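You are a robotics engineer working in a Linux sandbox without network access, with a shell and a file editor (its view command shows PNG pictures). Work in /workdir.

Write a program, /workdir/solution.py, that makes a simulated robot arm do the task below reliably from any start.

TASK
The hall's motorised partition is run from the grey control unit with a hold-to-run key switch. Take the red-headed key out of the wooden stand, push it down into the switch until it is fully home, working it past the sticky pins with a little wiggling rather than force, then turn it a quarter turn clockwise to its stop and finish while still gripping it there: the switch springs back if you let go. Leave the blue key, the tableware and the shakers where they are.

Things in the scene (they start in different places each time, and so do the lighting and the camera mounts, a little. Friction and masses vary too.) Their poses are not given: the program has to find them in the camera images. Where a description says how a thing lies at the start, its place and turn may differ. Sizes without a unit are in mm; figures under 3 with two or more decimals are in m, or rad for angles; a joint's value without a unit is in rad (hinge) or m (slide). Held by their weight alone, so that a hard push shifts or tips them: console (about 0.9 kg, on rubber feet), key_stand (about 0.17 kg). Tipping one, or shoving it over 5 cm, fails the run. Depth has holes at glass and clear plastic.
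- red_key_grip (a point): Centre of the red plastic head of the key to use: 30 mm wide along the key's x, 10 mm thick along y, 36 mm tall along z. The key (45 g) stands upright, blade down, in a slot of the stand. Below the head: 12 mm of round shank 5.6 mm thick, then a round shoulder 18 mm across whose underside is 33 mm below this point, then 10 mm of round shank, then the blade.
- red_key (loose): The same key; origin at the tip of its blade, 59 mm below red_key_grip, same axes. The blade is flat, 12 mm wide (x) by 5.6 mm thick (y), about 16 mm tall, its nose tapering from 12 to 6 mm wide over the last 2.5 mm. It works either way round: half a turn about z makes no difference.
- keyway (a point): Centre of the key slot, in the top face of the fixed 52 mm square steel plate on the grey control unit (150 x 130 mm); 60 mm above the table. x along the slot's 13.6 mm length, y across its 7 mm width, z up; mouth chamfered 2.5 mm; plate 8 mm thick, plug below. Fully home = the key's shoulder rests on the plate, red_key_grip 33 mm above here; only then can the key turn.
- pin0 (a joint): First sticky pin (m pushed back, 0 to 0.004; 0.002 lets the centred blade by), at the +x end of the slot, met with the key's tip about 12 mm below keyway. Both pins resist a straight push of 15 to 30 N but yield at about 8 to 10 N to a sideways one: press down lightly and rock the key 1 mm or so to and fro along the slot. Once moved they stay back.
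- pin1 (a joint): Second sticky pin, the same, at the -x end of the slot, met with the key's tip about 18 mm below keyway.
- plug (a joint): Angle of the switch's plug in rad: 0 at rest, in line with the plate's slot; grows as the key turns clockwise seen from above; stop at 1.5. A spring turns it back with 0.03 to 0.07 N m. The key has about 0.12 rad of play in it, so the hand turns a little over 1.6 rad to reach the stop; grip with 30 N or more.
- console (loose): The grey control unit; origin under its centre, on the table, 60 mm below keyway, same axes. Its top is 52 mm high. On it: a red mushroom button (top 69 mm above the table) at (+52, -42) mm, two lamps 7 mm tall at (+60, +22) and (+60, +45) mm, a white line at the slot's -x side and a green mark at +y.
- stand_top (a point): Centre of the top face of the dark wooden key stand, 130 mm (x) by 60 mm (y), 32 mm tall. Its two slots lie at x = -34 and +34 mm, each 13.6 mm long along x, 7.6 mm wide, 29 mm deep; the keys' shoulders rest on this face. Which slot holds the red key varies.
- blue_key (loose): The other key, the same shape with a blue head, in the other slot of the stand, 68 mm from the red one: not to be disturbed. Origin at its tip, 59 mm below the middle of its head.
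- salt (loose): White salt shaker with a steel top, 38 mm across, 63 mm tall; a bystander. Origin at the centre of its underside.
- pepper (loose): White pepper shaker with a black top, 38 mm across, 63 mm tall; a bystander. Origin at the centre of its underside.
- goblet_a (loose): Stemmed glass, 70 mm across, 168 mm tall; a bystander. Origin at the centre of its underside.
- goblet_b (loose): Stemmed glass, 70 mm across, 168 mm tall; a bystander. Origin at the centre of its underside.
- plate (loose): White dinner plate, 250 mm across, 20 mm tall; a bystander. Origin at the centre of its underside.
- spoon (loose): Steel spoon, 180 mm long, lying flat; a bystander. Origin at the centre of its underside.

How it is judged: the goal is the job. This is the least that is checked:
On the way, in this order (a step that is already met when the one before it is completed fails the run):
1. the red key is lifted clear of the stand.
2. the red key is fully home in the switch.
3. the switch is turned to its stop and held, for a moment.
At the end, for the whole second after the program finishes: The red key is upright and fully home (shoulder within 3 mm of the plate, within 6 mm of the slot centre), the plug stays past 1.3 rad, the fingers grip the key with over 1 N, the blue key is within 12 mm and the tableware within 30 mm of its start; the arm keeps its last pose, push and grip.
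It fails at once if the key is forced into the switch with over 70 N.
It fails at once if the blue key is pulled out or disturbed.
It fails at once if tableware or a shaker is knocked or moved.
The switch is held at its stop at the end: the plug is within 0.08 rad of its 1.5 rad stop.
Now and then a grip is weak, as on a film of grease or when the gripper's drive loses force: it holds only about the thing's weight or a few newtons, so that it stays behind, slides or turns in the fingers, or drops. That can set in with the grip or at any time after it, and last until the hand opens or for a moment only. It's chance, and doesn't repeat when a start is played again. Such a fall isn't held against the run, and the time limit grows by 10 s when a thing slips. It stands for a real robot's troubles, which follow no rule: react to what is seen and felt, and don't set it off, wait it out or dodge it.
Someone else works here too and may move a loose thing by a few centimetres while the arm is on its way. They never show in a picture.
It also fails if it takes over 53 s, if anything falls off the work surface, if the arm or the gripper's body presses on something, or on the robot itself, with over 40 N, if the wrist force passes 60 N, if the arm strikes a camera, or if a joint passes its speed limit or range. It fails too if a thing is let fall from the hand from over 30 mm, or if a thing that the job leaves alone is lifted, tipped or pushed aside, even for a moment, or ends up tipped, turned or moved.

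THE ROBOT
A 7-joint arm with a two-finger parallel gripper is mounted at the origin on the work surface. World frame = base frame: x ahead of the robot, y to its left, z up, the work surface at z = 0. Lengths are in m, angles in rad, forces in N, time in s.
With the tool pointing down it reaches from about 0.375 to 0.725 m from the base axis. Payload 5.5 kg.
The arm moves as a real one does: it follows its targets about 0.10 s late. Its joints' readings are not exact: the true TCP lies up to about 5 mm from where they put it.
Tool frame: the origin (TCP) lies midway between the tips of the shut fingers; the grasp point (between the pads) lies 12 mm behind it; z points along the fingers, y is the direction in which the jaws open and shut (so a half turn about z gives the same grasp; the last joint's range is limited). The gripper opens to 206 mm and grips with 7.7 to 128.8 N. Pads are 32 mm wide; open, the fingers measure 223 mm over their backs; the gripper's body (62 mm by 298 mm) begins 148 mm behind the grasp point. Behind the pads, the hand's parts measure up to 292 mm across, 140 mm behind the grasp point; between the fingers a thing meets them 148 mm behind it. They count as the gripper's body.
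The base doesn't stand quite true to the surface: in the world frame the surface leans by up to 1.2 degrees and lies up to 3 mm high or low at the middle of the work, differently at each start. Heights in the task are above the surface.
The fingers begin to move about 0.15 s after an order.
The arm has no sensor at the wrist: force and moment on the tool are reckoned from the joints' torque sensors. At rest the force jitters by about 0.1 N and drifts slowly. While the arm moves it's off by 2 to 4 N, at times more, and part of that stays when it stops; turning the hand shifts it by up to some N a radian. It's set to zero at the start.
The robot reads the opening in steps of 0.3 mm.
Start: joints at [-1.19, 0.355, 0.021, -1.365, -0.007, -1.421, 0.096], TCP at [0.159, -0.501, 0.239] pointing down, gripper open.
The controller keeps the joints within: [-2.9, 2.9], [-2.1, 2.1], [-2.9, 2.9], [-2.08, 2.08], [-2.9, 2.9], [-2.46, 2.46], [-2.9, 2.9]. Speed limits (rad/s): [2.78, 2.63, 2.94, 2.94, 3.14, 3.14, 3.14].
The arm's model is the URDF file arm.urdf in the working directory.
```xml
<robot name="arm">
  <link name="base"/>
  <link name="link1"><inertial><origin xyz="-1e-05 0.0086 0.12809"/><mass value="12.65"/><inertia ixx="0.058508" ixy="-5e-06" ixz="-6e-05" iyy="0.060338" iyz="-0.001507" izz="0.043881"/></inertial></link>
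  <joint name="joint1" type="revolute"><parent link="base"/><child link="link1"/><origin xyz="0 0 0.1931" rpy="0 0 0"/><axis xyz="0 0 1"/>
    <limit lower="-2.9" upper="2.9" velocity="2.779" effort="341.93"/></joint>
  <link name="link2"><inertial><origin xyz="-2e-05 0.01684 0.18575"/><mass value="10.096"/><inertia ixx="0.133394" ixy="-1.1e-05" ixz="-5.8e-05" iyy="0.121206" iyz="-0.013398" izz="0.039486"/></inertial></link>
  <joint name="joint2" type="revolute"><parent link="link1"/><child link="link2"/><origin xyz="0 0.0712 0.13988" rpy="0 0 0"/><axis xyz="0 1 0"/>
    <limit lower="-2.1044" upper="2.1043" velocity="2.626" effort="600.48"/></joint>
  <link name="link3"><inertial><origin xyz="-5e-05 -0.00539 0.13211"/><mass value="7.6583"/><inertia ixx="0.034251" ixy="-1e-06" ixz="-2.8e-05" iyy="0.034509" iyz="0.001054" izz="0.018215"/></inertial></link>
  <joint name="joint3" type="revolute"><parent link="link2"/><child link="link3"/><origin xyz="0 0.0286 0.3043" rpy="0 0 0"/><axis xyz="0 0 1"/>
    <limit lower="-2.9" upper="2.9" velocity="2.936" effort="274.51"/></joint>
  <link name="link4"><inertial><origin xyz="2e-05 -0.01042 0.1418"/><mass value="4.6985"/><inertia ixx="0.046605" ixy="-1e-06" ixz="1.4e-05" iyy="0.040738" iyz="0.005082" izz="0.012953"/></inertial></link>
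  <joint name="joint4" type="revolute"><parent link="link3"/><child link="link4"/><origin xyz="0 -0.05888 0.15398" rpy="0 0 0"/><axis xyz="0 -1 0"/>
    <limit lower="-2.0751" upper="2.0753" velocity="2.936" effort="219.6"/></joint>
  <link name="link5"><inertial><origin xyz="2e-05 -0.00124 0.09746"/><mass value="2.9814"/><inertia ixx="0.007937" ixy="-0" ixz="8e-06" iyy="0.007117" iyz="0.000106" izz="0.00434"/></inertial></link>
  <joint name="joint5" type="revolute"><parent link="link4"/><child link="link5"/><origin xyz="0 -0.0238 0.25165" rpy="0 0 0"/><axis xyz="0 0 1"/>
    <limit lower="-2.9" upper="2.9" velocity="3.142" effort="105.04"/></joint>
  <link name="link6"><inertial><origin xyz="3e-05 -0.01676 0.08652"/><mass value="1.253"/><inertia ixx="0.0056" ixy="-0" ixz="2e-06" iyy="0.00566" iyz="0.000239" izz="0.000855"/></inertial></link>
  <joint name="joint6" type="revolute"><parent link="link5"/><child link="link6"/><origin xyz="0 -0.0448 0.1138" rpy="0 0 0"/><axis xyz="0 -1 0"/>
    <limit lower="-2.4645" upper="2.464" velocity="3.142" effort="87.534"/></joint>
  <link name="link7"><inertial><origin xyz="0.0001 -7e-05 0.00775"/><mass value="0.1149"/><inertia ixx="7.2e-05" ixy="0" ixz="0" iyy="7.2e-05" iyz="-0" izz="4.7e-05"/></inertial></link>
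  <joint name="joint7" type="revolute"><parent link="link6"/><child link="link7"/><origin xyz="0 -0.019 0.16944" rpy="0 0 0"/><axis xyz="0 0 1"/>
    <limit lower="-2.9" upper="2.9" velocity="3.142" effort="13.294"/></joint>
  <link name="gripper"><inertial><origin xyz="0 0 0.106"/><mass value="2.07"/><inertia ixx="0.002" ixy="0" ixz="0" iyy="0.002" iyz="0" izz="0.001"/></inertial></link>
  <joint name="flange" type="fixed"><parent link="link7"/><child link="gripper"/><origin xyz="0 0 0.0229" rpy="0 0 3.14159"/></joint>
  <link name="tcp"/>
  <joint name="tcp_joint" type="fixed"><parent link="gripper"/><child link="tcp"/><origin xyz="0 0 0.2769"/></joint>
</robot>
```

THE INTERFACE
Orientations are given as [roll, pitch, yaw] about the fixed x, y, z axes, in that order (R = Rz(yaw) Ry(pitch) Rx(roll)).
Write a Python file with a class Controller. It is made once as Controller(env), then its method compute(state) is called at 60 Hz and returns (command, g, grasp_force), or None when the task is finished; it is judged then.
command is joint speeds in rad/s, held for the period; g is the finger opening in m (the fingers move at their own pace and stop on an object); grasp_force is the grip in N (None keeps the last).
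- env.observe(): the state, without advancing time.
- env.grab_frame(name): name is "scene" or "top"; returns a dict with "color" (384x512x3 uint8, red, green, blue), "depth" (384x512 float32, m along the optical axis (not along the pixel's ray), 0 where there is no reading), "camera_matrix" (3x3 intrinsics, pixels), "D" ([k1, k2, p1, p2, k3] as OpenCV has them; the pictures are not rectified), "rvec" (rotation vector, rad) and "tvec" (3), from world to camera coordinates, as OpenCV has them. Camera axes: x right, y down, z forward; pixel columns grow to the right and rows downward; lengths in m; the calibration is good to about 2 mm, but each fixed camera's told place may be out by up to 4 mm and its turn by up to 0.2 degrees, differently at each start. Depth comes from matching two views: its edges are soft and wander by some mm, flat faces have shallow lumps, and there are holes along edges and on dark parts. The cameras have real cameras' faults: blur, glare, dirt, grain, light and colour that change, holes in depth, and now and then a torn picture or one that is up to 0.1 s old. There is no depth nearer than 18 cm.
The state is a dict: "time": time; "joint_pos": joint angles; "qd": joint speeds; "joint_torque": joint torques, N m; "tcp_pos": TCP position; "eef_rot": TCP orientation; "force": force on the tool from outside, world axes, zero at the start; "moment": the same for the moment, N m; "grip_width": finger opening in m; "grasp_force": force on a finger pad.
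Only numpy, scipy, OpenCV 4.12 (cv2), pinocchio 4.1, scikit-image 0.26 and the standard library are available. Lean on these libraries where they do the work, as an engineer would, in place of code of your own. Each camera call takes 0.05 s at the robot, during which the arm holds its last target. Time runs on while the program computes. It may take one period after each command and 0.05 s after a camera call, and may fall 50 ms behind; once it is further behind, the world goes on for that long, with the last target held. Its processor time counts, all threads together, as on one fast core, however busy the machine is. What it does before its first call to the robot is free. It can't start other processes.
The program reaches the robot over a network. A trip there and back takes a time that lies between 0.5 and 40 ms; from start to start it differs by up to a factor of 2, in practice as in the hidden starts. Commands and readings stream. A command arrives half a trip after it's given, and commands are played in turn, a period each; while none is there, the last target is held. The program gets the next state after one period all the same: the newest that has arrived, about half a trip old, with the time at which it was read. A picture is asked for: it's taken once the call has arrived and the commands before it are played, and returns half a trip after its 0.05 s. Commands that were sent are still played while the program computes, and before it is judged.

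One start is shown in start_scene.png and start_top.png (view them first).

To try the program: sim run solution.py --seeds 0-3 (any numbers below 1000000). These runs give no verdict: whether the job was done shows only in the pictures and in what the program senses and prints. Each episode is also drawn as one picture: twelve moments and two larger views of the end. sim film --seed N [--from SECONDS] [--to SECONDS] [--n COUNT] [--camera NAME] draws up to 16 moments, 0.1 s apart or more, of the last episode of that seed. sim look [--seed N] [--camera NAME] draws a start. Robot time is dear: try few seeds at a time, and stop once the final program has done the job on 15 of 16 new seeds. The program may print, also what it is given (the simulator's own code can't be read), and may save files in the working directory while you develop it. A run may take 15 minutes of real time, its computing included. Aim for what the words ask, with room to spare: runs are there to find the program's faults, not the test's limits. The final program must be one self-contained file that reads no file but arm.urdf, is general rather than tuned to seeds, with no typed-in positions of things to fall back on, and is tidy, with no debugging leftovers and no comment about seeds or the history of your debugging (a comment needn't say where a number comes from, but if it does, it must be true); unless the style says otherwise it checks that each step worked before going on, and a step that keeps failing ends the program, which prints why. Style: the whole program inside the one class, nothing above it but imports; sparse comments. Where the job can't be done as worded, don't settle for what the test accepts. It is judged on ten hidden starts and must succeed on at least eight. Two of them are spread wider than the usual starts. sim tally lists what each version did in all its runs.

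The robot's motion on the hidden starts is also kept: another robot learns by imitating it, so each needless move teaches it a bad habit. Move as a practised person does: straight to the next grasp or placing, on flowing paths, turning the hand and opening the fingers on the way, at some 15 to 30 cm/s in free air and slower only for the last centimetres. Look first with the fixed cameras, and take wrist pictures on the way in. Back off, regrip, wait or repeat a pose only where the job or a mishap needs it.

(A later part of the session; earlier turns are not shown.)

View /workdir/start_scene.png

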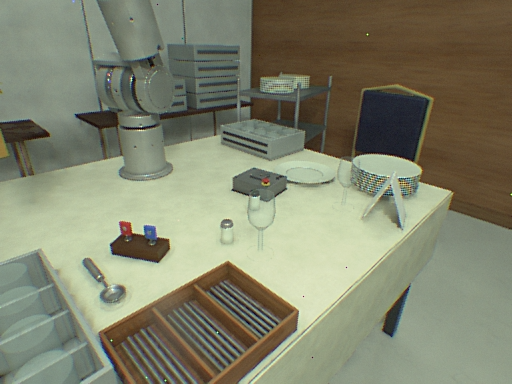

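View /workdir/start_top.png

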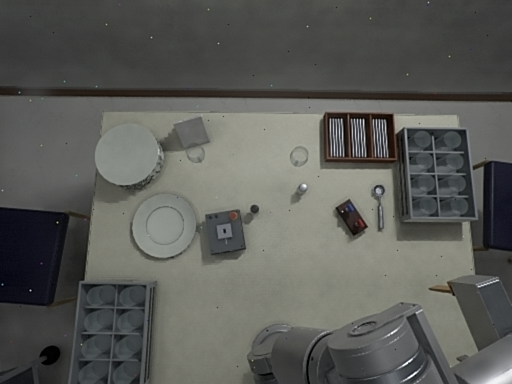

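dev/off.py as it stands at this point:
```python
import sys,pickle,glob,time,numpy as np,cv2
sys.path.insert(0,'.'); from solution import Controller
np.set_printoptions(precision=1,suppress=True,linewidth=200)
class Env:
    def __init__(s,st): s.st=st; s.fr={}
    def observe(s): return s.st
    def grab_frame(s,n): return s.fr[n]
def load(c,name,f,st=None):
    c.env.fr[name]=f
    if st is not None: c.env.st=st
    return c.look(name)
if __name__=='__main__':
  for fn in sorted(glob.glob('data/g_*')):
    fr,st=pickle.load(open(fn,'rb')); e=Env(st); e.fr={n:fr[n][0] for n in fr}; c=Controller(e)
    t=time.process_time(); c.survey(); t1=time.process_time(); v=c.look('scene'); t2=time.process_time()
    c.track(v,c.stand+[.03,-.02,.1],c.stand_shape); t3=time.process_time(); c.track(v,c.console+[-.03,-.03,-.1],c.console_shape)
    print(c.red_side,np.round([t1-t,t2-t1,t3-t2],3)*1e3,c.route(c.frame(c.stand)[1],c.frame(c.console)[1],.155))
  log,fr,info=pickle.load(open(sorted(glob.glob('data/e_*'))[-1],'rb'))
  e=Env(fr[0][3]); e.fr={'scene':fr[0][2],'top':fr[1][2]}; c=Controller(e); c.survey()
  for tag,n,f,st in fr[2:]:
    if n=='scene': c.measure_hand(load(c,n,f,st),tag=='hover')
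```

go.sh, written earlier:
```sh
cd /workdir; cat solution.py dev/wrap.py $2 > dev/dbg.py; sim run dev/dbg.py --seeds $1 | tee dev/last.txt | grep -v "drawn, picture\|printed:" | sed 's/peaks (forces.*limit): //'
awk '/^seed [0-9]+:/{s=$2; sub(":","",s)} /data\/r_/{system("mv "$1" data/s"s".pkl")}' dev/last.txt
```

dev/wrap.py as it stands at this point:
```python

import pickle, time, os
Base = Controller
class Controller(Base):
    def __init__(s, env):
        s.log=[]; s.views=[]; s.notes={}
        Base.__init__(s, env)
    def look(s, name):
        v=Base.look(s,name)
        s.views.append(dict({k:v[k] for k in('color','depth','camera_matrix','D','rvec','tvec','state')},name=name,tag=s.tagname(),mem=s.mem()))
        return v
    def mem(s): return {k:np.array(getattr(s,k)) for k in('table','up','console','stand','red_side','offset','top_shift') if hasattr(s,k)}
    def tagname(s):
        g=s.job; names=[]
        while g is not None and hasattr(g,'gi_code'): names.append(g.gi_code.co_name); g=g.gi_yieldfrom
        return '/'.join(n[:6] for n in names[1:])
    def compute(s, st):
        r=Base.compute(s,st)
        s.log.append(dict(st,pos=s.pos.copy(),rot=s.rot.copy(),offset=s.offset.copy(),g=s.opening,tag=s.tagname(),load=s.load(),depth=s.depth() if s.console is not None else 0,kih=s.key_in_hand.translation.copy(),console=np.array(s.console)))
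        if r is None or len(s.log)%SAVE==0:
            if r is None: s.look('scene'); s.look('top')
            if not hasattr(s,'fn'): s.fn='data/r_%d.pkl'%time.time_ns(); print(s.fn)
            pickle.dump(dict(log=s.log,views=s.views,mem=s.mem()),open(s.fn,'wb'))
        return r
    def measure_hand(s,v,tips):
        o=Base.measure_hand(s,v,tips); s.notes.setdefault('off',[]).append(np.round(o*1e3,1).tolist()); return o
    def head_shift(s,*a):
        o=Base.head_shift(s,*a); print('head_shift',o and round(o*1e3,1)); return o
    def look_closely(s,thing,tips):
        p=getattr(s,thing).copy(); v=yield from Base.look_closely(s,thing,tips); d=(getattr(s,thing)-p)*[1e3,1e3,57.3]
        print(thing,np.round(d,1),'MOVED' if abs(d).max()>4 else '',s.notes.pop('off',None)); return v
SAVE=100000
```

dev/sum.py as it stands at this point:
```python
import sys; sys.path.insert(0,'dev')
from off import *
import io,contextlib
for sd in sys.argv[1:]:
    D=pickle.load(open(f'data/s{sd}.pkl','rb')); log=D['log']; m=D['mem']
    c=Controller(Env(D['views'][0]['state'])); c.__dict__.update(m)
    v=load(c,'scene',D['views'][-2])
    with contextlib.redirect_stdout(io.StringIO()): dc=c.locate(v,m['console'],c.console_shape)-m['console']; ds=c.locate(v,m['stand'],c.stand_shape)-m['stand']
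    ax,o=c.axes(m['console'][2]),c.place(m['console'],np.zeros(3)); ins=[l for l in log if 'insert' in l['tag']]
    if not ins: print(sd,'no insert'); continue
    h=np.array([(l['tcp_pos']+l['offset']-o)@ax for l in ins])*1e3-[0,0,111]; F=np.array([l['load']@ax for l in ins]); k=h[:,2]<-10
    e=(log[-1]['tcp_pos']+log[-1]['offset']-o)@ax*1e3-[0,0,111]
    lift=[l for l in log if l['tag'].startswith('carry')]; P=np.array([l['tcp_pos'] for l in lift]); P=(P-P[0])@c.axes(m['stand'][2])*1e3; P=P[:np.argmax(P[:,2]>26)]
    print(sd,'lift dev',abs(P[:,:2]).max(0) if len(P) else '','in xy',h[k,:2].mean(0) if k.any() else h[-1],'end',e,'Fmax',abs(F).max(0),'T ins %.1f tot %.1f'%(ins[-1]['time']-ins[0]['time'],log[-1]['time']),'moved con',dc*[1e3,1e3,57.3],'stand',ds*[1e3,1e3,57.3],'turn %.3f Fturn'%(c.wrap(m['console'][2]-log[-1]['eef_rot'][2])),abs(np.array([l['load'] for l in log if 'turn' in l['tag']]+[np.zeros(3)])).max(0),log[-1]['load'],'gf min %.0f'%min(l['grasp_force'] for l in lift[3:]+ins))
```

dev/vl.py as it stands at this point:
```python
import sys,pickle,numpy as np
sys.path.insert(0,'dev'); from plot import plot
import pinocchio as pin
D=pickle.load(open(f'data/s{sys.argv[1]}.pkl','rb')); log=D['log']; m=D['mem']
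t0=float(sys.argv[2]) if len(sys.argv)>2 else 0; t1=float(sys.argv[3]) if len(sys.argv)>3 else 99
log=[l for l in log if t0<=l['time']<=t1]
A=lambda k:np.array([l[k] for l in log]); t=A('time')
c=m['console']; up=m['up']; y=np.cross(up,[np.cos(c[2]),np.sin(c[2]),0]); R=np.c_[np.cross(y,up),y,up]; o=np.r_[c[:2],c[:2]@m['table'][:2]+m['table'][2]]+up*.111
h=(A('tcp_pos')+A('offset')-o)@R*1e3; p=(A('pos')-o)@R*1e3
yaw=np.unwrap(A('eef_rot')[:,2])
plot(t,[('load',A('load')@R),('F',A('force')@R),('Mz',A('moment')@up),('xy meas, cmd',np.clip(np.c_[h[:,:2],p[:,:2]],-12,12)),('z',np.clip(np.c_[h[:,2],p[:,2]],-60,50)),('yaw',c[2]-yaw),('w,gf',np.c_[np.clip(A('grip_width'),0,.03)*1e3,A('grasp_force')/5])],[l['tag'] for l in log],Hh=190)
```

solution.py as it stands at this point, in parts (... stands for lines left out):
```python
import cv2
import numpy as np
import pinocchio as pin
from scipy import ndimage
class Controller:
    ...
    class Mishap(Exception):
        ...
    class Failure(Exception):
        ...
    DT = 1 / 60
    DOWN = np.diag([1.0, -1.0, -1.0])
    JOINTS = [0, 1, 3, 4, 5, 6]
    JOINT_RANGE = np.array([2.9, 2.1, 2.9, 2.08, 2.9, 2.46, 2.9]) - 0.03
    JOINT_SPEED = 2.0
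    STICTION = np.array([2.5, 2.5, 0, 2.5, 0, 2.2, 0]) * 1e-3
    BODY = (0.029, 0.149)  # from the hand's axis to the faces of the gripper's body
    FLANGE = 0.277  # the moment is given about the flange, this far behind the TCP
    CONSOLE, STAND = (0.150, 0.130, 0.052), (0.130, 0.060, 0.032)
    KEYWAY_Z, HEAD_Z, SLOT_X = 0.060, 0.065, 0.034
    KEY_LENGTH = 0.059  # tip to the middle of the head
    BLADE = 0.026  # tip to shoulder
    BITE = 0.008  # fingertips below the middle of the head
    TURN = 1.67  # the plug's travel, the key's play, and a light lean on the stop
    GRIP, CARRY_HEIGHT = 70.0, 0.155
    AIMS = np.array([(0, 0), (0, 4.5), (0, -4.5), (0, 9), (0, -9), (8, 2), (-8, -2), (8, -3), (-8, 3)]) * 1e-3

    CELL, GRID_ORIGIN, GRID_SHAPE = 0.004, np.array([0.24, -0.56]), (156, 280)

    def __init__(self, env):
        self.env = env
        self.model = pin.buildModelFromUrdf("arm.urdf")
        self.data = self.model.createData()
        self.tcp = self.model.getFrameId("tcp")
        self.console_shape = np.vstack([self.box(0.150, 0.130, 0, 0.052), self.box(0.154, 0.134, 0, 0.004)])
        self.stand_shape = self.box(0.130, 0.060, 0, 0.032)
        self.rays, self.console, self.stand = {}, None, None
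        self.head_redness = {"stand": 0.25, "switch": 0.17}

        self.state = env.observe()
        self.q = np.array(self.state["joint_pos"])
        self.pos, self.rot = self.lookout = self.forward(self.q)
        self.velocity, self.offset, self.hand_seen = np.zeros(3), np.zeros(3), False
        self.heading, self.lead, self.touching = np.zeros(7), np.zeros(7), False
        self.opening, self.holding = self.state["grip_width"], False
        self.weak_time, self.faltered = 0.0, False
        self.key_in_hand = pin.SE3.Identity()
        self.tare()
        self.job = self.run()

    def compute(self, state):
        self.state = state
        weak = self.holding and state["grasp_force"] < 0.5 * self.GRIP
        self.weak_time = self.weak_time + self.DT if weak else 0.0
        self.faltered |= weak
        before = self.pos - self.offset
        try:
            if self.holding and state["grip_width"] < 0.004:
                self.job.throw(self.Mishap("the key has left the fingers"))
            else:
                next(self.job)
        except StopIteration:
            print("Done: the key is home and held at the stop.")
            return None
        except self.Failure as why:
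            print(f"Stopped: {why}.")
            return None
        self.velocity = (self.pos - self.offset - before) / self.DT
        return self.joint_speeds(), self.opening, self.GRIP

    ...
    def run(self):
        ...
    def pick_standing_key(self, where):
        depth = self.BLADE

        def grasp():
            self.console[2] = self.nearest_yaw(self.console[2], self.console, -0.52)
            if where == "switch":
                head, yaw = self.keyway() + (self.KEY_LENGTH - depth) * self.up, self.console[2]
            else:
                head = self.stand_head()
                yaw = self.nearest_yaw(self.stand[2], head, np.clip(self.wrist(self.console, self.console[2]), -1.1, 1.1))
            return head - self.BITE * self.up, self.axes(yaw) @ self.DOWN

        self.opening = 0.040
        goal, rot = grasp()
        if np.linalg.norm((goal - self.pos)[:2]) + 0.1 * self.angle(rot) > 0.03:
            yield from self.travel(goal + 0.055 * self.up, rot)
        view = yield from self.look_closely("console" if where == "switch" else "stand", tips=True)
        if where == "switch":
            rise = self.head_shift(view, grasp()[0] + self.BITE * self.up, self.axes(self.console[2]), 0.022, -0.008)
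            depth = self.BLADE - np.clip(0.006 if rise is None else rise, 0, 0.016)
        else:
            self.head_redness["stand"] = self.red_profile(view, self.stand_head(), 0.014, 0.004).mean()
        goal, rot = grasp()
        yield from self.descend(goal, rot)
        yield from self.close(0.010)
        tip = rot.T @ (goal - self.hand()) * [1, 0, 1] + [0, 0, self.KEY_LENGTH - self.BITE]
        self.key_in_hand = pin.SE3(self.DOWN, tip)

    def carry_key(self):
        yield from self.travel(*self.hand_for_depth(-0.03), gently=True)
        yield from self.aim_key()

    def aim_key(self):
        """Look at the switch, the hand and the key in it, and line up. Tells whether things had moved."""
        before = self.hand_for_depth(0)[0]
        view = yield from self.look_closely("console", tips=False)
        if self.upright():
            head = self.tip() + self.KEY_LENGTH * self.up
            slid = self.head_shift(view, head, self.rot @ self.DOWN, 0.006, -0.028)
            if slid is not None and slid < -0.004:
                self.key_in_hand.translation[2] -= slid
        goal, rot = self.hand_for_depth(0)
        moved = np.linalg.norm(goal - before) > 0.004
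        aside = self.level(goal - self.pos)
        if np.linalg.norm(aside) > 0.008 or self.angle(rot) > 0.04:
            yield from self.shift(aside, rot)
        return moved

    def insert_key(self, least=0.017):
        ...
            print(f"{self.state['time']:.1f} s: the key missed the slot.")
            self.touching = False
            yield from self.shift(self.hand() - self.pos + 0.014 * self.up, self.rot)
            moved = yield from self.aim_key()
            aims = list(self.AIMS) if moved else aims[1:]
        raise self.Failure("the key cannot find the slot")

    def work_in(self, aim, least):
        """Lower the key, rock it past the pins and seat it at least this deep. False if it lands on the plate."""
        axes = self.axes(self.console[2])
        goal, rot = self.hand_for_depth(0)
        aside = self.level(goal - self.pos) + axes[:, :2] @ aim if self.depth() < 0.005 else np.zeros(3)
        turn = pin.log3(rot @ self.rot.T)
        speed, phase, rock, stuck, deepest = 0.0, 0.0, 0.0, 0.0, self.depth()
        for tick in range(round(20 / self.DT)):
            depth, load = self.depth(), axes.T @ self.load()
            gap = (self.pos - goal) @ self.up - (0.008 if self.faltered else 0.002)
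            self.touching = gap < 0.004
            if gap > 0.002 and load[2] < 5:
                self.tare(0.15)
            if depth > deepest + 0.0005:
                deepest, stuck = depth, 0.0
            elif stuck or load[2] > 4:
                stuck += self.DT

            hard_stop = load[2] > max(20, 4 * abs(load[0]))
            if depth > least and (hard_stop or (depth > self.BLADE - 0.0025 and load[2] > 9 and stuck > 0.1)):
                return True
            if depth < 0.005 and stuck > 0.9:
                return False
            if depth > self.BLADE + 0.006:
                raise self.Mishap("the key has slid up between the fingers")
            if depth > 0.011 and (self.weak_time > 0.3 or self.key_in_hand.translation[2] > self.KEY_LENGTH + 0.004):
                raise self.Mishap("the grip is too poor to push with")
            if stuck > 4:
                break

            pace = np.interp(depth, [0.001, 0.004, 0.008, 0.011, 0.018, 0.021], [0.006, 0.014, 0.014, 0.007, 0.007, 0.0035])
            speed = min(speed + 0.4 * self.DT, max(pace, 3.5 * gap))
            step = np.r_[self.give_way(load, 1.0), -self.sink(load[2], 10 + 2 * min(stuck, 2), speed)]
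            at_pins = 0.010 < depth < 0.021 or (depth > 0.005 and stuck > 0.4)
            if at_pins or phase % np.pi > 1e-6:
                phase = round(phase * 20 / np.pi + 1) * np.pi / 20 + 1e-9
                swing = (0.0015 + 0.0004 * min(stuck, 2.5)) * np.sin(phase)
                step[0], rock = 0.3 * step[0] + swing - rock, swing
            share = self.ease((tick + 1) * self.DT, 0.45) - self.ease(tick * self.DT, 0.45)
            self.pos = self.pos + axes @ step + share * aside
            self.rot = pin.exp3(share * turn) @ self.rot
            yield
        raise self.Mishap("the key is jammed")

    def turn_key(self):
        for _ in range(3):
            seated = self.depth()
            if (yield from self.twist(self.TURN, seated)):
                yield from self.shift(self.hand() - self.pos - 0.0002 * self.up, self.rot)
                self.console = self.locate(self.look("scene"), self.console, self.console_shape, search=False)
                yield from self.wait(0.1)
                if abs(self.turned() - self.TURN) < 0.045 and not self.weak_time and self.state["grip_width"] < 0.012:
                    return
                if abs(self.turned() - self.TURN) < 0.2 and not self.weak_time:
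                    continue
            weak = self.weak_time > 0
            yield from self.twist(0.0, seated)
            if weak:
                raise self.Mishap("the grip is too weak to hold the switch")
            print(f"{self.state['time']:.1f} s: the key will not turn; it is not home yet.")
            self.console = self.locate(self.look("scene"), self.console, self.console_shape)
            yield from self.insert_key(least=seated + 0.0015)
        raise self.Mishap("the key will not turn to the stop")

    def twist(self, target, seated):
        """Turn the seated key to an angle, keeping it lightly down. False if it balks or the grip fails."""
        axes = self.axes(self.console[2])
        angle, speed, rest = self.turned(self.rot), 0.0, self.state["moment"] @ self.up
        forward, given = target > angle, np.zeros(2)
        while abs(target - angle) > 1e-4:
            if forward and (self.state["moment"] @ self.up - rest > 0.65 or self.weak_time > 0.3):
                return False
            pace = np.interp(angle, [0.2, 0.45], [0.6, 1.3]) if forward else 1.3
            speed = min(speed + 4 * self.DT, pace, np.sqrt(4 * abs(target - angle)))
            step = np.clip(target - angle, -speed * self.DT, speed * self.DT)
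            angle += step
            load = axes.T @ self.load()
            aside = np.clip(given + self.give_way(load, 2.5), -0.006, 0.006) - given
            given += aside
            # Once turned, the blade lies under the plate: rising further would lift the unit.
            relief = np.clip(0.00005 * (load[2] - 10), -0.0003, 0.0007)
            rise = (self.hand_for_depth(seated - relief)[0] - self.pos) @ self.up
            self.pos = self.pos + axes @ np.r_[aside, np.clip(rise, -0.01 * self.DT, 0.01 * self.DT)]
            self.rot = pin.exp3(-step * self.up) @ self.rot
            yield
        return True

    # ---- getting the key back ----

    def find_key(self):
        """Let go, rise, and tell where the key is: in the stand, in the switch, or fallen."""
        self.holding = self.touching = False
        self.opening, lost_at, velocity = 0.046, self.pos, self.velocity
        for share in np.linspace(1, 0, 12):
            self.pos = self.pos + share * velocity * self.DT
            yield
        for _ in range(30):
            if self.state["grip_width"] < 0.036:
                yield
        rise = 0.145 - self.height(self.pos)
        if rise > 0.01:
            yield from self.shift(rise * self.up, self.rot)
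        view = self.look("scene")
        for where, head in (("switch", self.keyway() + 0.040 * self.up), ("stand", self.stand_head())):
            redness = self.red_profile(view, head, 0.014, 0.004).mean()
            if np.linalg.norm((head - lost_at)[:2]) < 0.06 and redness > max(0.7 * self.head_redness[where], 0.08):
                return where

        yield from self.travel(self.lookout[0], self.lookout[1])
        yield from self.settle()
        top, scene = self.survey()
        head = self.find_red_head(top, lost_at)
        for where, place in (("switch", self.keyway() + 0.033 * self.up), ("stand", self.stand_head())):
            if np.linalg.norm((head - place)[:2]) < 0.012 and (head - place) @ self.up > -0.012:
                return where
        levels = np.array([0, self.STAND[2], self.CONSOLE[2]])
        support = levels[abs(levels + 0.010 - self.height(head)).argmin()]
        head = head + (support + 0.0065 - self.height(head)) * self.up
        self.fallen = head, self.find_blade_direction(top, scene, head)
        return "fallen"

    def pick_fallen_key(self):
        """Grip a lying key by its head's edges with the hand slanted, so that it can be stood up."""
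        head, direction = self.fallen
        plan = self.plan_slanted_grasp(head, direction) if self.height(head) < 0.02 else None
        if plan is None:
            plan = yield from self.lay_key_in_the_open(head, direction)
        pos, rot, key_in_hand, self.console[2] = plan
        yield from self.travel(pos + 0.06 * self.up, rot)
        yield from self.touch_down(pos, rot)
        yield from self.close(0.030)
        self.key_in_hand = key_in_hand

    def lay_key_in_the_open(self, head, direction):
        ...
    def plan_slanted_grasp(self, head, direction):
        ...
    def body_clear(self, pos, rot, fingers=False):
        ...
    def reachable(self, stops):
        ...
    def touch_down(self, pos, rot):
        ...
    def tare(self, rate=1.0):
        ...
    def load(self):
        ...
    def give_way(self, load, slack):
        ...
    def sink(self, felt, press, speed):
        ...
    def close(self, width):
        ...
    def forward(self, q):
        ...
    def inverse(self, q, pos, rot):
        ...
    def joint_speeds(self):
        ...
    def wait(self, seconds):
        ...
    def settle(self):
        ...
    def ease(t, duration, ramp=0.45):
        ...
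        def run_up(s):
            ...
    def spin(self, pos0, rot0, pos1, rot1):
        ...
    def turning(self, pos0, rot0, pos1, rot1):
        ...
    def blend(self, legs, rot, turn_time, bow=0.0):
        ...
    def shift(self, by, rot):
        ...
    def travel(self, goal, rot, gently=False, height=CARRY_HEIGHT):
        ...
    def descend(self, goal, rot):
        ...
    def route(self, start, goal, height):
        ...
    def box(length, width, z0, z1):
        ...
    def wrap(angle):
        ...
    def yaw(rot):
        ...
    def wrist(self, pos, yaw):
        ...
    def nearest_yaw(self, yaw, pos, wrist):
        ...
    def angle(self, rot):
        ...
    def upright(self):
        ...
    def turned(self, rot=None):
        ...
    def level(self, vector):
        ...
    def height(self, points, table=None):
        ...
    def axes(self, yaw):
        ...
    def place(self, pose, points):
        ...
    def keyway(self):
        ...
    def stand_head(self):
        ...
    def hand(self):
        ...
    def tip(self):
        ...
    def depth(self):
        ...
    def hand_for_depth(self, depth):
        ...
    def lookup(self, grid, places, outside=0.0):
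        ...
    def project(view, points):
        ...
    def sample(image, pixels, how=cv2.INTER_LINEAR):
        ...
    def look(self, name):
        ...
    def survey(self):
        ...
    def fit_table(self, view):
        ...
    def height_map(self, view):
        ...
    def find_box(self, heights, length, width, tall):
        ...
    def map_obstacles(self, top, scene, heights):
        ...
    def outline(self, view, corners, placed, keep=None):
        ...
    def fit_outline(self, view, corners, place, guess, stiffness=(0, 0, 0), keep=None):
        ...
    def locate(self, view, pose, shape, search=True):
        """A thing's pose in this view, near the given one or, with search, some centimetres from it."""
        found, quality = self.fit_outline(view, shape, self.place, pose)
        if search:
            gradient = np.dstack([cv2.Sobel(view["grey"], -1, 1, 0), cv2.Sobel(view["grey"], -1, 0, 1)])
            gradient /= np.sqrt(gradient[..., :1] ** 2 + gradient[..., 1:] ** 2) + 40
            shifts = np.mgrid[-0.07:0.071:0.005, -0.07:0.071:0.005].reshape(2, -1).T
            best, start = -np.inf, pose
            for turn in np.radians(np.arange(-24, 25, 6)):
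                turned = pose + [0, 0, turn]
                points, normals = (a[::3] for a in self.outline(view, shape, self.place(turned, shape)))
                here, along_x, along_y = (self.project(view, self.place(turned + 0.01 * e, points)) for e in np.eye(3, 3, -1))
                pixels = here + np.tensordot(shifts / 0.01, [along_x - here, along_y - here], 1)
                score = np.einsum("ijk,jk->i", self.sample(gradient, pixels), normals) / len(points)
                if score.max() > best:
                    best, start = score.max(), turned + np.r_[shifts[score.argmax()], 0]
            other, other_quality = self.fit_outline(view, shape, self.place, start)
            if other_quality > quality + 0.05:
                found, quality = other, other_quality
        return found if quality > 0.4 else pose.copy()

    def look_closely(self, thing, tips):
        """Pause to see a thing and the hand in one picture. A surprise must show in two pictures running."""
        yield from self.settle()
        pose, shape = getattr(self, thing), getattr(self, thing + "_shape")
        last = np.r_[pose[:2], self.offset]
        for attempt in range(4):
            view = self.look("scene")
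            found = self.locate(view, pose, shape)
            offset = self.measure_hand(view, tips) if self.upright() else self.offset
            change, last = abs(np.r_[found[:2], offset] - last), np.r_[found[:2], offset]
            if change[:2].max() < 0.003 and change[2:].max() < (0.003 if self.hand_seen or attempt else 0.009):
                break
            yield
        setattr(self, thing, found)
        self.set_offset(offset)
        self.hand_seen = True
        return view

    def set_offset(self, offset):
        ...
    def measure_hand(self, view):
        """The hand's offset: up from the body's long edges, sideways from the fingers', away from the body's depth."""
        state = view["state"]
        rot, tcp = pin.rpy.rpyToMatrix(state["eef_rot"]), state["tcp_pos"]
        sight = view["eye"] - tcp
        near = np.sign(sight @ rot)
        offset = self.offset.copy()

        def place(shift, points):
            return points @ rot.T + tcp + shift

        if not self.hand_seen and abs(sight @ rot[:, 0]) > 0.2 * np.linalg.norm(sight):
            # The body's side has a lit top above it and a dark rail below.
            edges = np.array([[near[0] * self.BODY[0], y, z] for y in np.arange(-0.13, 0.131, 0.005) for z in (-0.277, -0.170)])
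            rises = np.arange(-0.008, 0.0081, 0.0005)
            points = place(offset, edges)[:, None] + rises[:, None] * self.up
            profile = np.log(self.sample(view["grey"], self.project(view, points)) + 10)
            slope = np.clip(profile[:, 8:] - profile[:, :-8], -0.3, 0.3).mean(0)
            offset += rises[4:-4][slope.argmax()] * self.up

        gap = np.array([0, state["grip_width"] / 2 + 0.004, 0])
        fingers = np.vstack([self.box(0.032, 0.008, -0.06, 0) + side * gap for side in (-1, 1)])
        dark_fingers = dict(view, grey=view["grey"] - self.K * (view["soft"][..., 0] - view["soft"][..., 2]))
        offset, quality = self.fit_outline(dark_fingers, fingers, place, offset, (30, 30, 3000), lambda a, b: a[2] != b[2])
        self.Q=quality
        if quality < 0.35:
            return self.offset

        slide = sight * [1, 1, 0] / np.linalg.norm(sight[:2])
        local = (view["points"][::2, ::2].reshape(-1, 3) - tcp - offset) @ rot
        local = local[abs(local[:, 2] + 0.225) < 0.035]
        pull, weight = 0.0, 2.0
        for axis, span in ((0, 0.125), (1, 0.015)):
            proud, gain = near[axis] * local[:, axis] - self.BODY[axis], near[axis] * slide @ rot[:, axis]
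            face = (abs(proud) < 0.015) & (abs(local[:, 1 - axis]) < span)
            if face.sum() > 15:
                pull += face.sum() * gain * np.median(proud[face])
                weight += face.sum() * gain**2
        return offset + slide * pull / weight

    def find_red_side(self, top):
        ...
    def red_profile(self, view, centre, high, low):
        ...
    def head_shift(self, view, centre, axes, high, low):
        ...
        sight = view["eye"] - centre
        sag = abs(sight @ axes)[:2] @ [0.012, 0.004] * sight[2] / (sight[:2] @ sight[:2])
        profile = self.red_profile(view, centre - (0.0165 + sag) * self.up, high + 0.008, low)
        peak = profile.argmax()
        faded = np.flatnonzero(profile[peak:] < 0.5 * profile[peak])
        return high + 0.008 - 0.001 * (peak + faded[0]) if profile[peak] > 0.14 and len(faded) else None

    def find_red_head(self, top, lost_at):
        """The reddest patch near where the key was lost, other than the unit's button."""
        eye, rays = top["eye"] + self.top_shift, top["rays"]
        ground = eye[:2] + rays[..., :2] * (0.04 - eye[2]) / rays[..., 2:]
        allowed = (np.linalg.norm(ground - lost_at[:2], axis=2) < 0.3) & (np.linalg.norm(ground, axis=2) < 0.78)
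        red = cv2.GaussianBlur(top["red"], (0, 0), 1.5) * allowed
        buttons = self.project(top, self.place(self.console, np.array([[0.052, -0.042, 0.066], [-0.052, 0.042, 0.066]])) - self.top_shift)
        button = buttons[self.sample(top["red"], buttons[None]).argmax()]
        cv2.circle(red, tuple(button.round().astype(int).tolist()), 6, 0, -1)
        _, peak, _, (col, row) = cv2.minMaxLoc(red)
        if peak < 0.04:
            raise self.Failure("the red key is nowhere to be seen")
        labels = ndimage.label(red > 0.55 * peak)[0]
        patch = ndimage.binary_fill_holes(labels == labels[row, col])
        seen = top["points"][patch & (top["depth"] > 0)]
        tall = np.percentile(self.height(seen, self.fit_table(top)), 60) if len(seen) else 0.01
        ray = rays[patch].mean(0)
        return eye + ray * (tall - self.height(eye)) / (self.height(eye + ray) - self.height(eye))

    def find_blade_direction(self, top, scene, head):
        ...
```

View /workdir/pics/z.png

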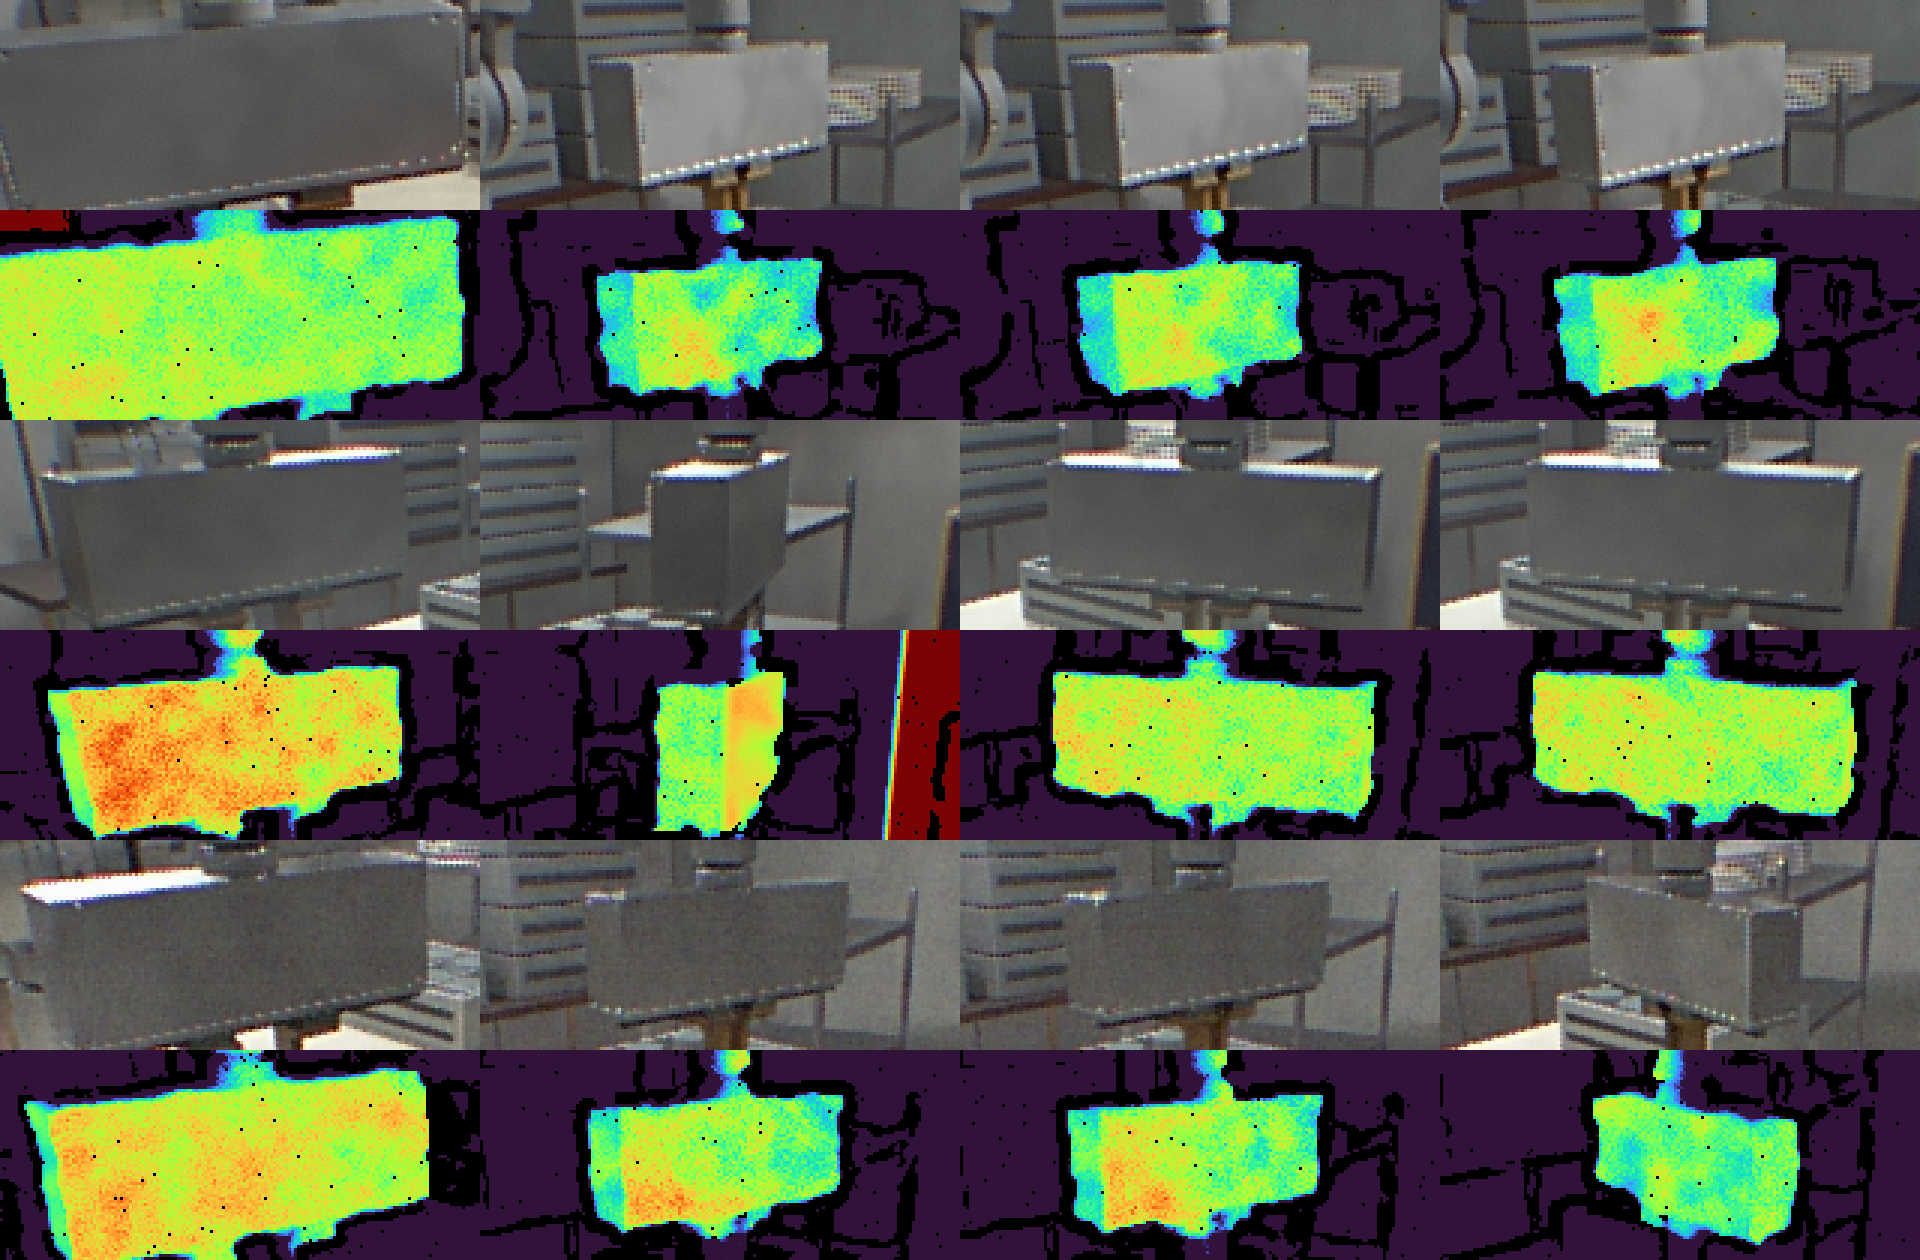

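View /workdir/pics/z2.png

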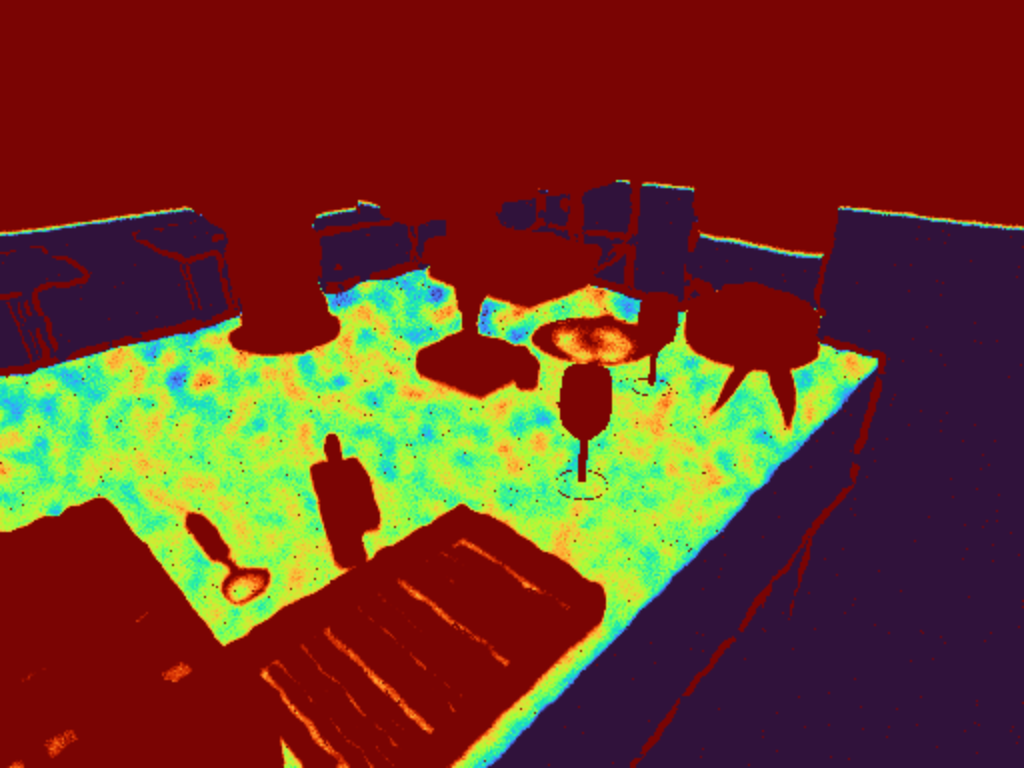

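```bash
cd /workdir; python - <<'E'
exec(open('dev/ed.py').read())
rep('''        dark_fingers = dict(view, grey=view["grey"] - self.K * (view["soft"][..., 0] - view["soft"][..., 2]))
''','')
rep("self.fit_outline(dark_fingers,","self.fit_outline(view,"); rep("        self.Q=quality\n","")
rep("(-0.277, -0.170)","(-0.275, -0.168)")
rep("pull, weight = 0.0, 2.0","pull, weight = 0.0, 60.0 if self.hand_seen else 5.0")
rep("self.measure_hand(view, tips)","self.measure_hand(view)"); rep("def look_closely(self, thing, tips)","def look_closely(self, thing)")
rep('"stand", tips=True)','"stand")'); rep('"console", tips=False)','"console")')
rep('state["grasp_force"] < 0.5 * self.GRIP','state["grasp_force"] < 0.7 * self.GRIP')
s=s.replace("self.faltered","self.grip_in_doubt")
rep('''            rise = self.head_shift(view, grasp()[0] + self.BITE * self.up, self.axes(self.console[2]), 0.022, -0.008)
            depth = self.BLADE - np.clip(0.006 if rise is None else rise, 0, 0.016)
''','''            depth = self.standing_key_depth(view)
''')
rep('''        self.key_in_hand = pin.SE3(self.DOWN, tip)
''','''        self.key_in_hand, self.grip_in_doubt = pin.SE3(self.DOWN, tip), where == "switch"
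''')
rep("        self.key_in_hand = key_in_hand\n","        self.key_in_hand, self.grip_in_doubt = key_in_hand, True\n")
rep("self.holding, self.grip_in_doubt = True, False","self.holding = True")
rep('''            head = self.tip() + self.KEY_LENGTH * self.up
            slid = self.head_shift(view, head, self.rot @ self.DOWN, 0.006, -0.028)
            if slid is not None and slid < -0.004:
                self.key_in_hand.translation[2] -= slid
''','''            slid = self.held_key_sag(view)
            if slid > 0.004:
                self.key_in_hand.translation[2] += slid
                self.grip_in_doubt = True
''')
a=s.index("    def head_shift"); b=s.index("    def find_red_head")
s=s[:a]+'''    def held_key_sag(self, view):
        """How much lower in the fingers the key is than supposed, going by its head's lower edge."""
        edge = self.tip() + (self.KEY_LENGTH - 0.0165) * self.up
        sight = view["eye"] - edge
        near_corner = abs(sight @ self.rot)[:2] @ [0.012, 0.004] * sight[2] / (sight[:2] @ sight[:2])
        profile = self.red_profile(view, edge - near_corner * self.up, 0.014, -0.028)
        peak = profile.argmax()
        faded = np.flatnonzero(profile[peak:] < 0.5 * profile[peak])
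        return 0.001 * (peak + faded[0]) - 0.014 if profile[peak] > 0.12 and len(faded) else 0.0

    def standing_key_depth(self, view):
        """How deep in the switch the key stands, going by the middle of its head."""
        profile = self.red_profile(view, self.keyway() + self.KEY_LENGTH * self.up, 0.020, -0.056)
        rows = np.flatnonzero(profile > 0.5 * (np.percentile(profile, 85) + np.percentile(profile, 15)))
        return np.clip(0.0005 * (rows[0] + rows[-1]) - 0.020, 0.010, self.BLADE)

'''+s[b:]
rep('{"stand": 0.25, "switch": 0.17}','{"stand": 0.25, "switch": 0.07}'); rep("redness > max(0.7 * self.head_redness[where], 0.08)","redness > 0.7 * self.head_redness[where]")

a=s.index("    def work_in"); b=s.index("    # ---- getting the key back")
s=s[:a]+'''    def work_in(self, aim, least):
        """Lower the key, rock it past the pins and seat it at least this deep. False if it lands on the plate."""
        axes = self.axes(self.console[2])
        goal, rot = self.hand_for_depth(0)
        aside = self.level(goal - self.pos) + axes[:, :2] @ aim if self.depth() < 0.005 else np.zeros(3)
        turn = pin.log3(rot @ self.rot.T)
        speed, stuck, deepest = 0.0, 0.0, self.depth()
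        phase, size, wiggle = 0.0, np.zeros(2), np.zeros(2)
        for tick in range(round(20 / self.DT)):
            depth, load = self.depth(), axes.T @ self.load()
            gap = (self.pos - goal) @ self.up - (0.006 if self.grip_in_doubt else 0.001)
            self.touching = gap < 0.004
            if gap > 0.003 and load[2] < 5:
                self.tare(0.15)
            if depth > deepest + 0.0005:
                deepest, stuck = depth, 0.0
            elif stuck or load[2] > 4:
                stuck += self.DT

            # The shoulder meets the plate hard and squarely; a pin gives, and pushes sideways.
            hard_stop = load[2] > max(20, 4 * abs(load[0]))
            at_rest = depth > self.BLADE - 0.003 and load[2] > 8 and stuck > (1.3 if self.grip_in_doubt else 0.1)
            if depth > least and (hard_stop or at_rest):
                return True
            if depth < 0.005 and stuck > 1.6:
                return False
            if depth > self.BLADE + 0.007:
                raise self.Mishap("the key has slid up between the fingers")
            if depth > 0.011 and (self.weak_time > 0.3 or self.key_in_hand.translation[2] > self.KEY_LENGTH + 0.004):
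                raise self.Mishap("the grip is too poor to push with")
            if stuck > 4:
                break

            if depth < 0.006:
                wanted = [0.0018, 0.0025] if stuck > 0.2 or (size[1] > 0.001 and load[2] > 4) else [0, 0]
            elif 0.009 < depth < 0.021 or stuck > 0.4:
                wanted = [0.0015 + 0.0004 * min(stuck, 2.5), 0]
            else:
                wanted = [0, 0]
            size += np.clip(wanted - size, -0.008 * self.DT, 0.008 * self.DT)
            phase = phase + 2 * np.pi * 1.5 * self.DT if size.any() else 0.0
            swing = size * [np.sin(phase), np.cos(phase)]
            yielding = self.give_way(load, 1.0) * [0.4 if depth > 0.009 else 1, 1]
            pace = np.interp(depth, [0.001, 0.004, 0.008, 0.011, 0.019, 0.022], [0.007, 0.014, 0.014, 0.008, 0.008, 0.004])
            speed = min(speed + 0.4 * self.DT, max(pace, 4 * gap))
            step = np.r_[yielding + swing - wiggle, -self.sink(load[2], 10 + 2 * min(stuck, 2), speed)]
            share = self.ease((tick + 1) * self.DT, 0.45) - self.ease(tick * self.DT, 0.45)
            self.pos, self.rot, wiggle = self.pos + axes @ step + share * aside, pin.exp3(share * turn) @ self.rot, swing
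            yield
        raise self.Mishap("the key is jammed")

    def turn_key(self):
        for _ in range(3):
            seated = self.depth()
            if (yield from self.twist(self.TURN, seated)):
                self.console = self.locate(self.look("scene"), self.console, self.console_shape)
                yield
                if abs(self.turned() - self.TURN) < 0.04 and not self.weak_time and self.state["grip_width"] < 0.012:
                    return
                if abs(self.turned() - self.TURN) < 0.2 and not self.weak_time:
                    continue
            weak = self.weak_time > 0
            yield from self.twist(0.0, seated)
            if weak:
                raise self.Mishap("the grip is too weak to hold the switch")
            print(f"{self.state['time']:.1f} s: the key will not turn; it is not home yet.")
            self.grip_in_doubt = True
            yield from self.insert_key(least=seated + 0.0015)
        raise self.Mishap("the key will not turn to the stop")

    def twist(self, target, seated):
        """Turn the seated key to an angle, keeping it lightly down. False if it balks or the grip fails."""
        axes = self.axes(self.console[2])
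        angle, speed, given, held = self.turned(self.rot), 0.0, np.zeros(2), 0.0
        forward = target > 0
        while held < 0.25:
            if forward and self.weak_time > 0.3:
                return False
            pace = np.interp(angle, [0.35, 0.6], [0.7, 1.3]) if forward else 1.3
            speed = min(speed + 4 * self.DT, pace, np.sqrt(4 * abs(target - angle)))
            step = np.clip(target - angle, -speed * self.DT, speed * self.DT)
            if angle < 0.4 <= angle + step and self.console_follows():
                return False
            angle += step
            held += self.DT * (abs(target - angle) < 1e-4)

            load = axes.T @ self.load()
            aside = np.clip(given + self.give_way(load, 2.5), -0.007, 0.007) - given
            given += aside
            # Once turned, the blade lies under the plate: rising any further would lift the unit.
            relief = np.clip(0.00008 * (load[2] - 10), -0.0002, 0.0004 if held else 0.0011)
            rise = (self.hand_for_depth(seated - relief)[0] - self.pos) @ self.up
            rot = pin.exp3(-step * self.up) @ self.rot
            about_key = (self.rot - rot) @ self.key_in_hand.translation
            self.pos = self.pos + about_key + axes @ np.r_[aside, np.clip(rise, -0.01 * self.DT, 0.01 * self.DT)]
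            self.rot = rot
            yield
        return True

    def console_follows(self):
        """A key that is not home turns the whole unit, with too little torque to feel, so look."""
        for _ in range(2):
            found = self.locate(self.look("scene"), self.console, self.console_shape)
            if self.console[2] - found[2] < 0.05:
                return False
        self.console = found
        return True

'''+s[b:]
rep("(0, 4.5), (0, -4.5), (0, 9), (0, -9), (8, 2), (-8, -2), (8, -3), (-8, 3)","(0, -5), (0, 5), (-8, -2), (8, 2), (0, -10), (0, 10), (8, -6), (-8, 6)")
rep('''    def aim_key(self):
        """Look at the switch, the hand and the key in it, and line up. Tells whether things had moved."""
        before = self.hand_for_depth(0)[0]''','''    def aim_key(self):
        """Look at the switch, the hand and the key in it, and follow if they moved. Tells whether they had."""
        before = self.hand_for_depth(0)[0]''')
rep('''        aside = self.level(goal - self.pos)
        if np.linalg.norm(aside) > 0.008 or self.angle(rot) > 0.04:
            yield from self.shift(aside, rot)
''','''        if np.linalg.norm((goal - before)[:2]) > 0.006 or self.angle(rot) > 0.04:
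            yield from self.shift(self.level(goal - self.pos), rot)
''')
save()
s=open('/workdir/dev/wrap.py').read()
s=s.replace("s,v,tips","s,v").replace("thing,tips","thing")
s=s.replace("""    def head_shift(s,*a):
        o=Base.head_shift(s,*a); print('head_shift',o and round(o*1e3,1)); return o
""","""    def held_key_sag(s,*a):
        o=Base.held_key_sag(s,*a); print('sag',round(o*1e3,1)); return o
    def standing_key_depth(s,*a):
        o=Base.standing_key_depth(s,*a); print('standing depth',round(o*1e3,1)); return o
""")
open('/workdir/dev/wrap.py','w').write(s)
s=open('/workdir/dev/sum.py').read()
s=s.replace("    c=Controller(Env","    i_=[l for l in log if 'insert' in l['tag']]; fin=m['console']\n    if i_: m['console']=i_[-1]['console']\n    c=Controller(Env",1).replace("c.wrap(m['console'][2]-log","c.wrap(fin[2]-log").replace("h[k,:2].mean(0) if k.any() else h[-1]","h[-1],'kih',ins[-1]['kih']*1e3")
open('/workdir/dev/sum.py','w').write(s)
s=open('/workdir/dev/vl.py').read()
s=s.replace("c=m['console'];","c=[l['console'] for l in D['log'] if 'insert' in l['tag']][-1];")
open('/workdir/dev/vl.py','w').write(s)
E
cat > dev/off4.py <<'E'
import sys; sys.path.insert(0,'dev')
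from off import *
D=pickle.load(open(f'data/s5.pkl','rb')); c=Controller(Env(D['views'][0]['state']))
V=[w for w in D['views'] if w['name']=='scene' and 'red_side' in w['mem']]
for w in(V[1],V[2],V[4]):
    c.__dict__.update(w['mem']); v=load(c,'scene',w,w['state']); print(c.standing_key_depth(v),c.red_profile(v,c.keyway()+.04*c.up,.014,.004).mean())
E
python dev/off4.py; bash dev/go.sh 1,3,5,8 ; python dev/sum.py 1 3 5 8
```

```text
0.017499999999999998 0.025164345
0.014500000000000002 0.077054925
0.014500000000000002 0.10029645
seed 1: ran (16.8 s, 0.21 s of it while the program computed)
  {'wrist_N': 26.97, 'joint_speed': 0.41}
    stand [-0.3  0.2 -0.2]  [[4.3, 1.1, -2.2]]
    console [-0.1  0.1  0.1]  [[1.3, 1.6, -2.2], [1.5, 1.6, -2.2]]
    sag 0.0
    Done: the key is home and held at the stop.
    data/r_1799222184536230863.pkl
seed 3: ran (21.05 s, 0.23 s of it while the program computed)
  {'wrist_N': 49.77, 'joint_speed': 0.41}
    stand [0.1 0.  0.1]  [[1.2, 3.7, 0.3]]
    console [-0.  0. -0.]  [[-2.9, 1.0, 0.3], [-3.2, 1.3, 0.3]]
    sag 23.0
    10.1 s: the grip is too poor to push with; gripping afresh.
    console [-0.  0.  0.]  [[-4.1, 1.1, 0.3]]
    standing depth 16.0
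    Done: the key is home and held at the stop.
    data/r_1799222190010330198.pkl
seed 5: ran (17.05 s, 0.22 s of it while the program computed)
  {'wrist_N': 38.22, 'joint_speed': 0.41}
    stand [-0.1  0.2  0. ]  [[4.0, 1.7, 2.0]]
    console [-0.2 -0.   0.2]  [[1.6, 1.6, 2.0]]
    sag 0.0
    Done: the key is home and held at the stop.
    data/r_1799222182977029208.pkl
seed 8: ran (17.68 s, 0.22 s of it while the program computed)
  {'wrist_N': 44.62, 'joint_speed': 0.41}
    stand [ 0.6 -0.2  0.1]  [[7.6, 2.2, -2.5]]
    console [-0.4 -0.4  0.5]  [[6.4, 3.6, -2.5]]
    sag 3.0
    Done: the key is home and held at the stop.
    data/r_1799222184422988082.pkl
4 run
1 lift dev [1.5 0.8] in xy [  2.7  -0.  -27.1] kih [ 0.1  0.  50.8] end [ -1.9  -3.3 -27.2] Fmax [ 8.5  1.5 16.8] T ins 6.2 tot 15.3 moved con [ 0.7  0.2 -0.2] stand [-0.2 -0.6  1.1] turn 1.661 Fturn [ 6.5 12.7 27.1] [-3.2 -3.4 20.8] gf min 70
3 lift dev [0.7 0.1] in xy [  1.9   0.1 -27.4] kih [ 0.4  0.  50.4] end [ -2.   -4.  -27.8] Fmax [ 7.2 12.6 19.5] T ins 9.4 tot 19.5 moved con [1.8 2.7 0.3] stand [-0.1 -0.2 -0.2] turn 1.673 Fturn [ 9.9 10.6 51.9] [-7.   3.4 46.4] gf min 69
5 lift dev [1.1 0.3] in xy [  3.4  -0.6 -25.6] kih [-0.2  0.  50.7] end [  2.   -1.8 -25.7] Fmax [ 8.5  4.4 19. ] T ins 5.7 tot 15.6 moved con [3.  0.2 0.1] stand [ 0.4 -0.3 -0.1] turn 1.672 Fturn [ 9.   7.6 38.5] [ 0.8  2.3 27. ] gf min 70
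8 lift dev [1.4 0.6] in xy [  1.4   1.9 -24.4] kih [ 0.   0.  50.5] end [ -0.8  -0.1 -24.5] Fmax [ 5.8  4.7 26.7] T ins 6.0 tot 16.2 moved con [ 0.6  0.2 -0.2] stand [ 0.5 -0.1 -0. ] turn 1.657 Fturn [ 8.7 11.  44.6] [-0.3  0.3 36. ] gf min 70
```

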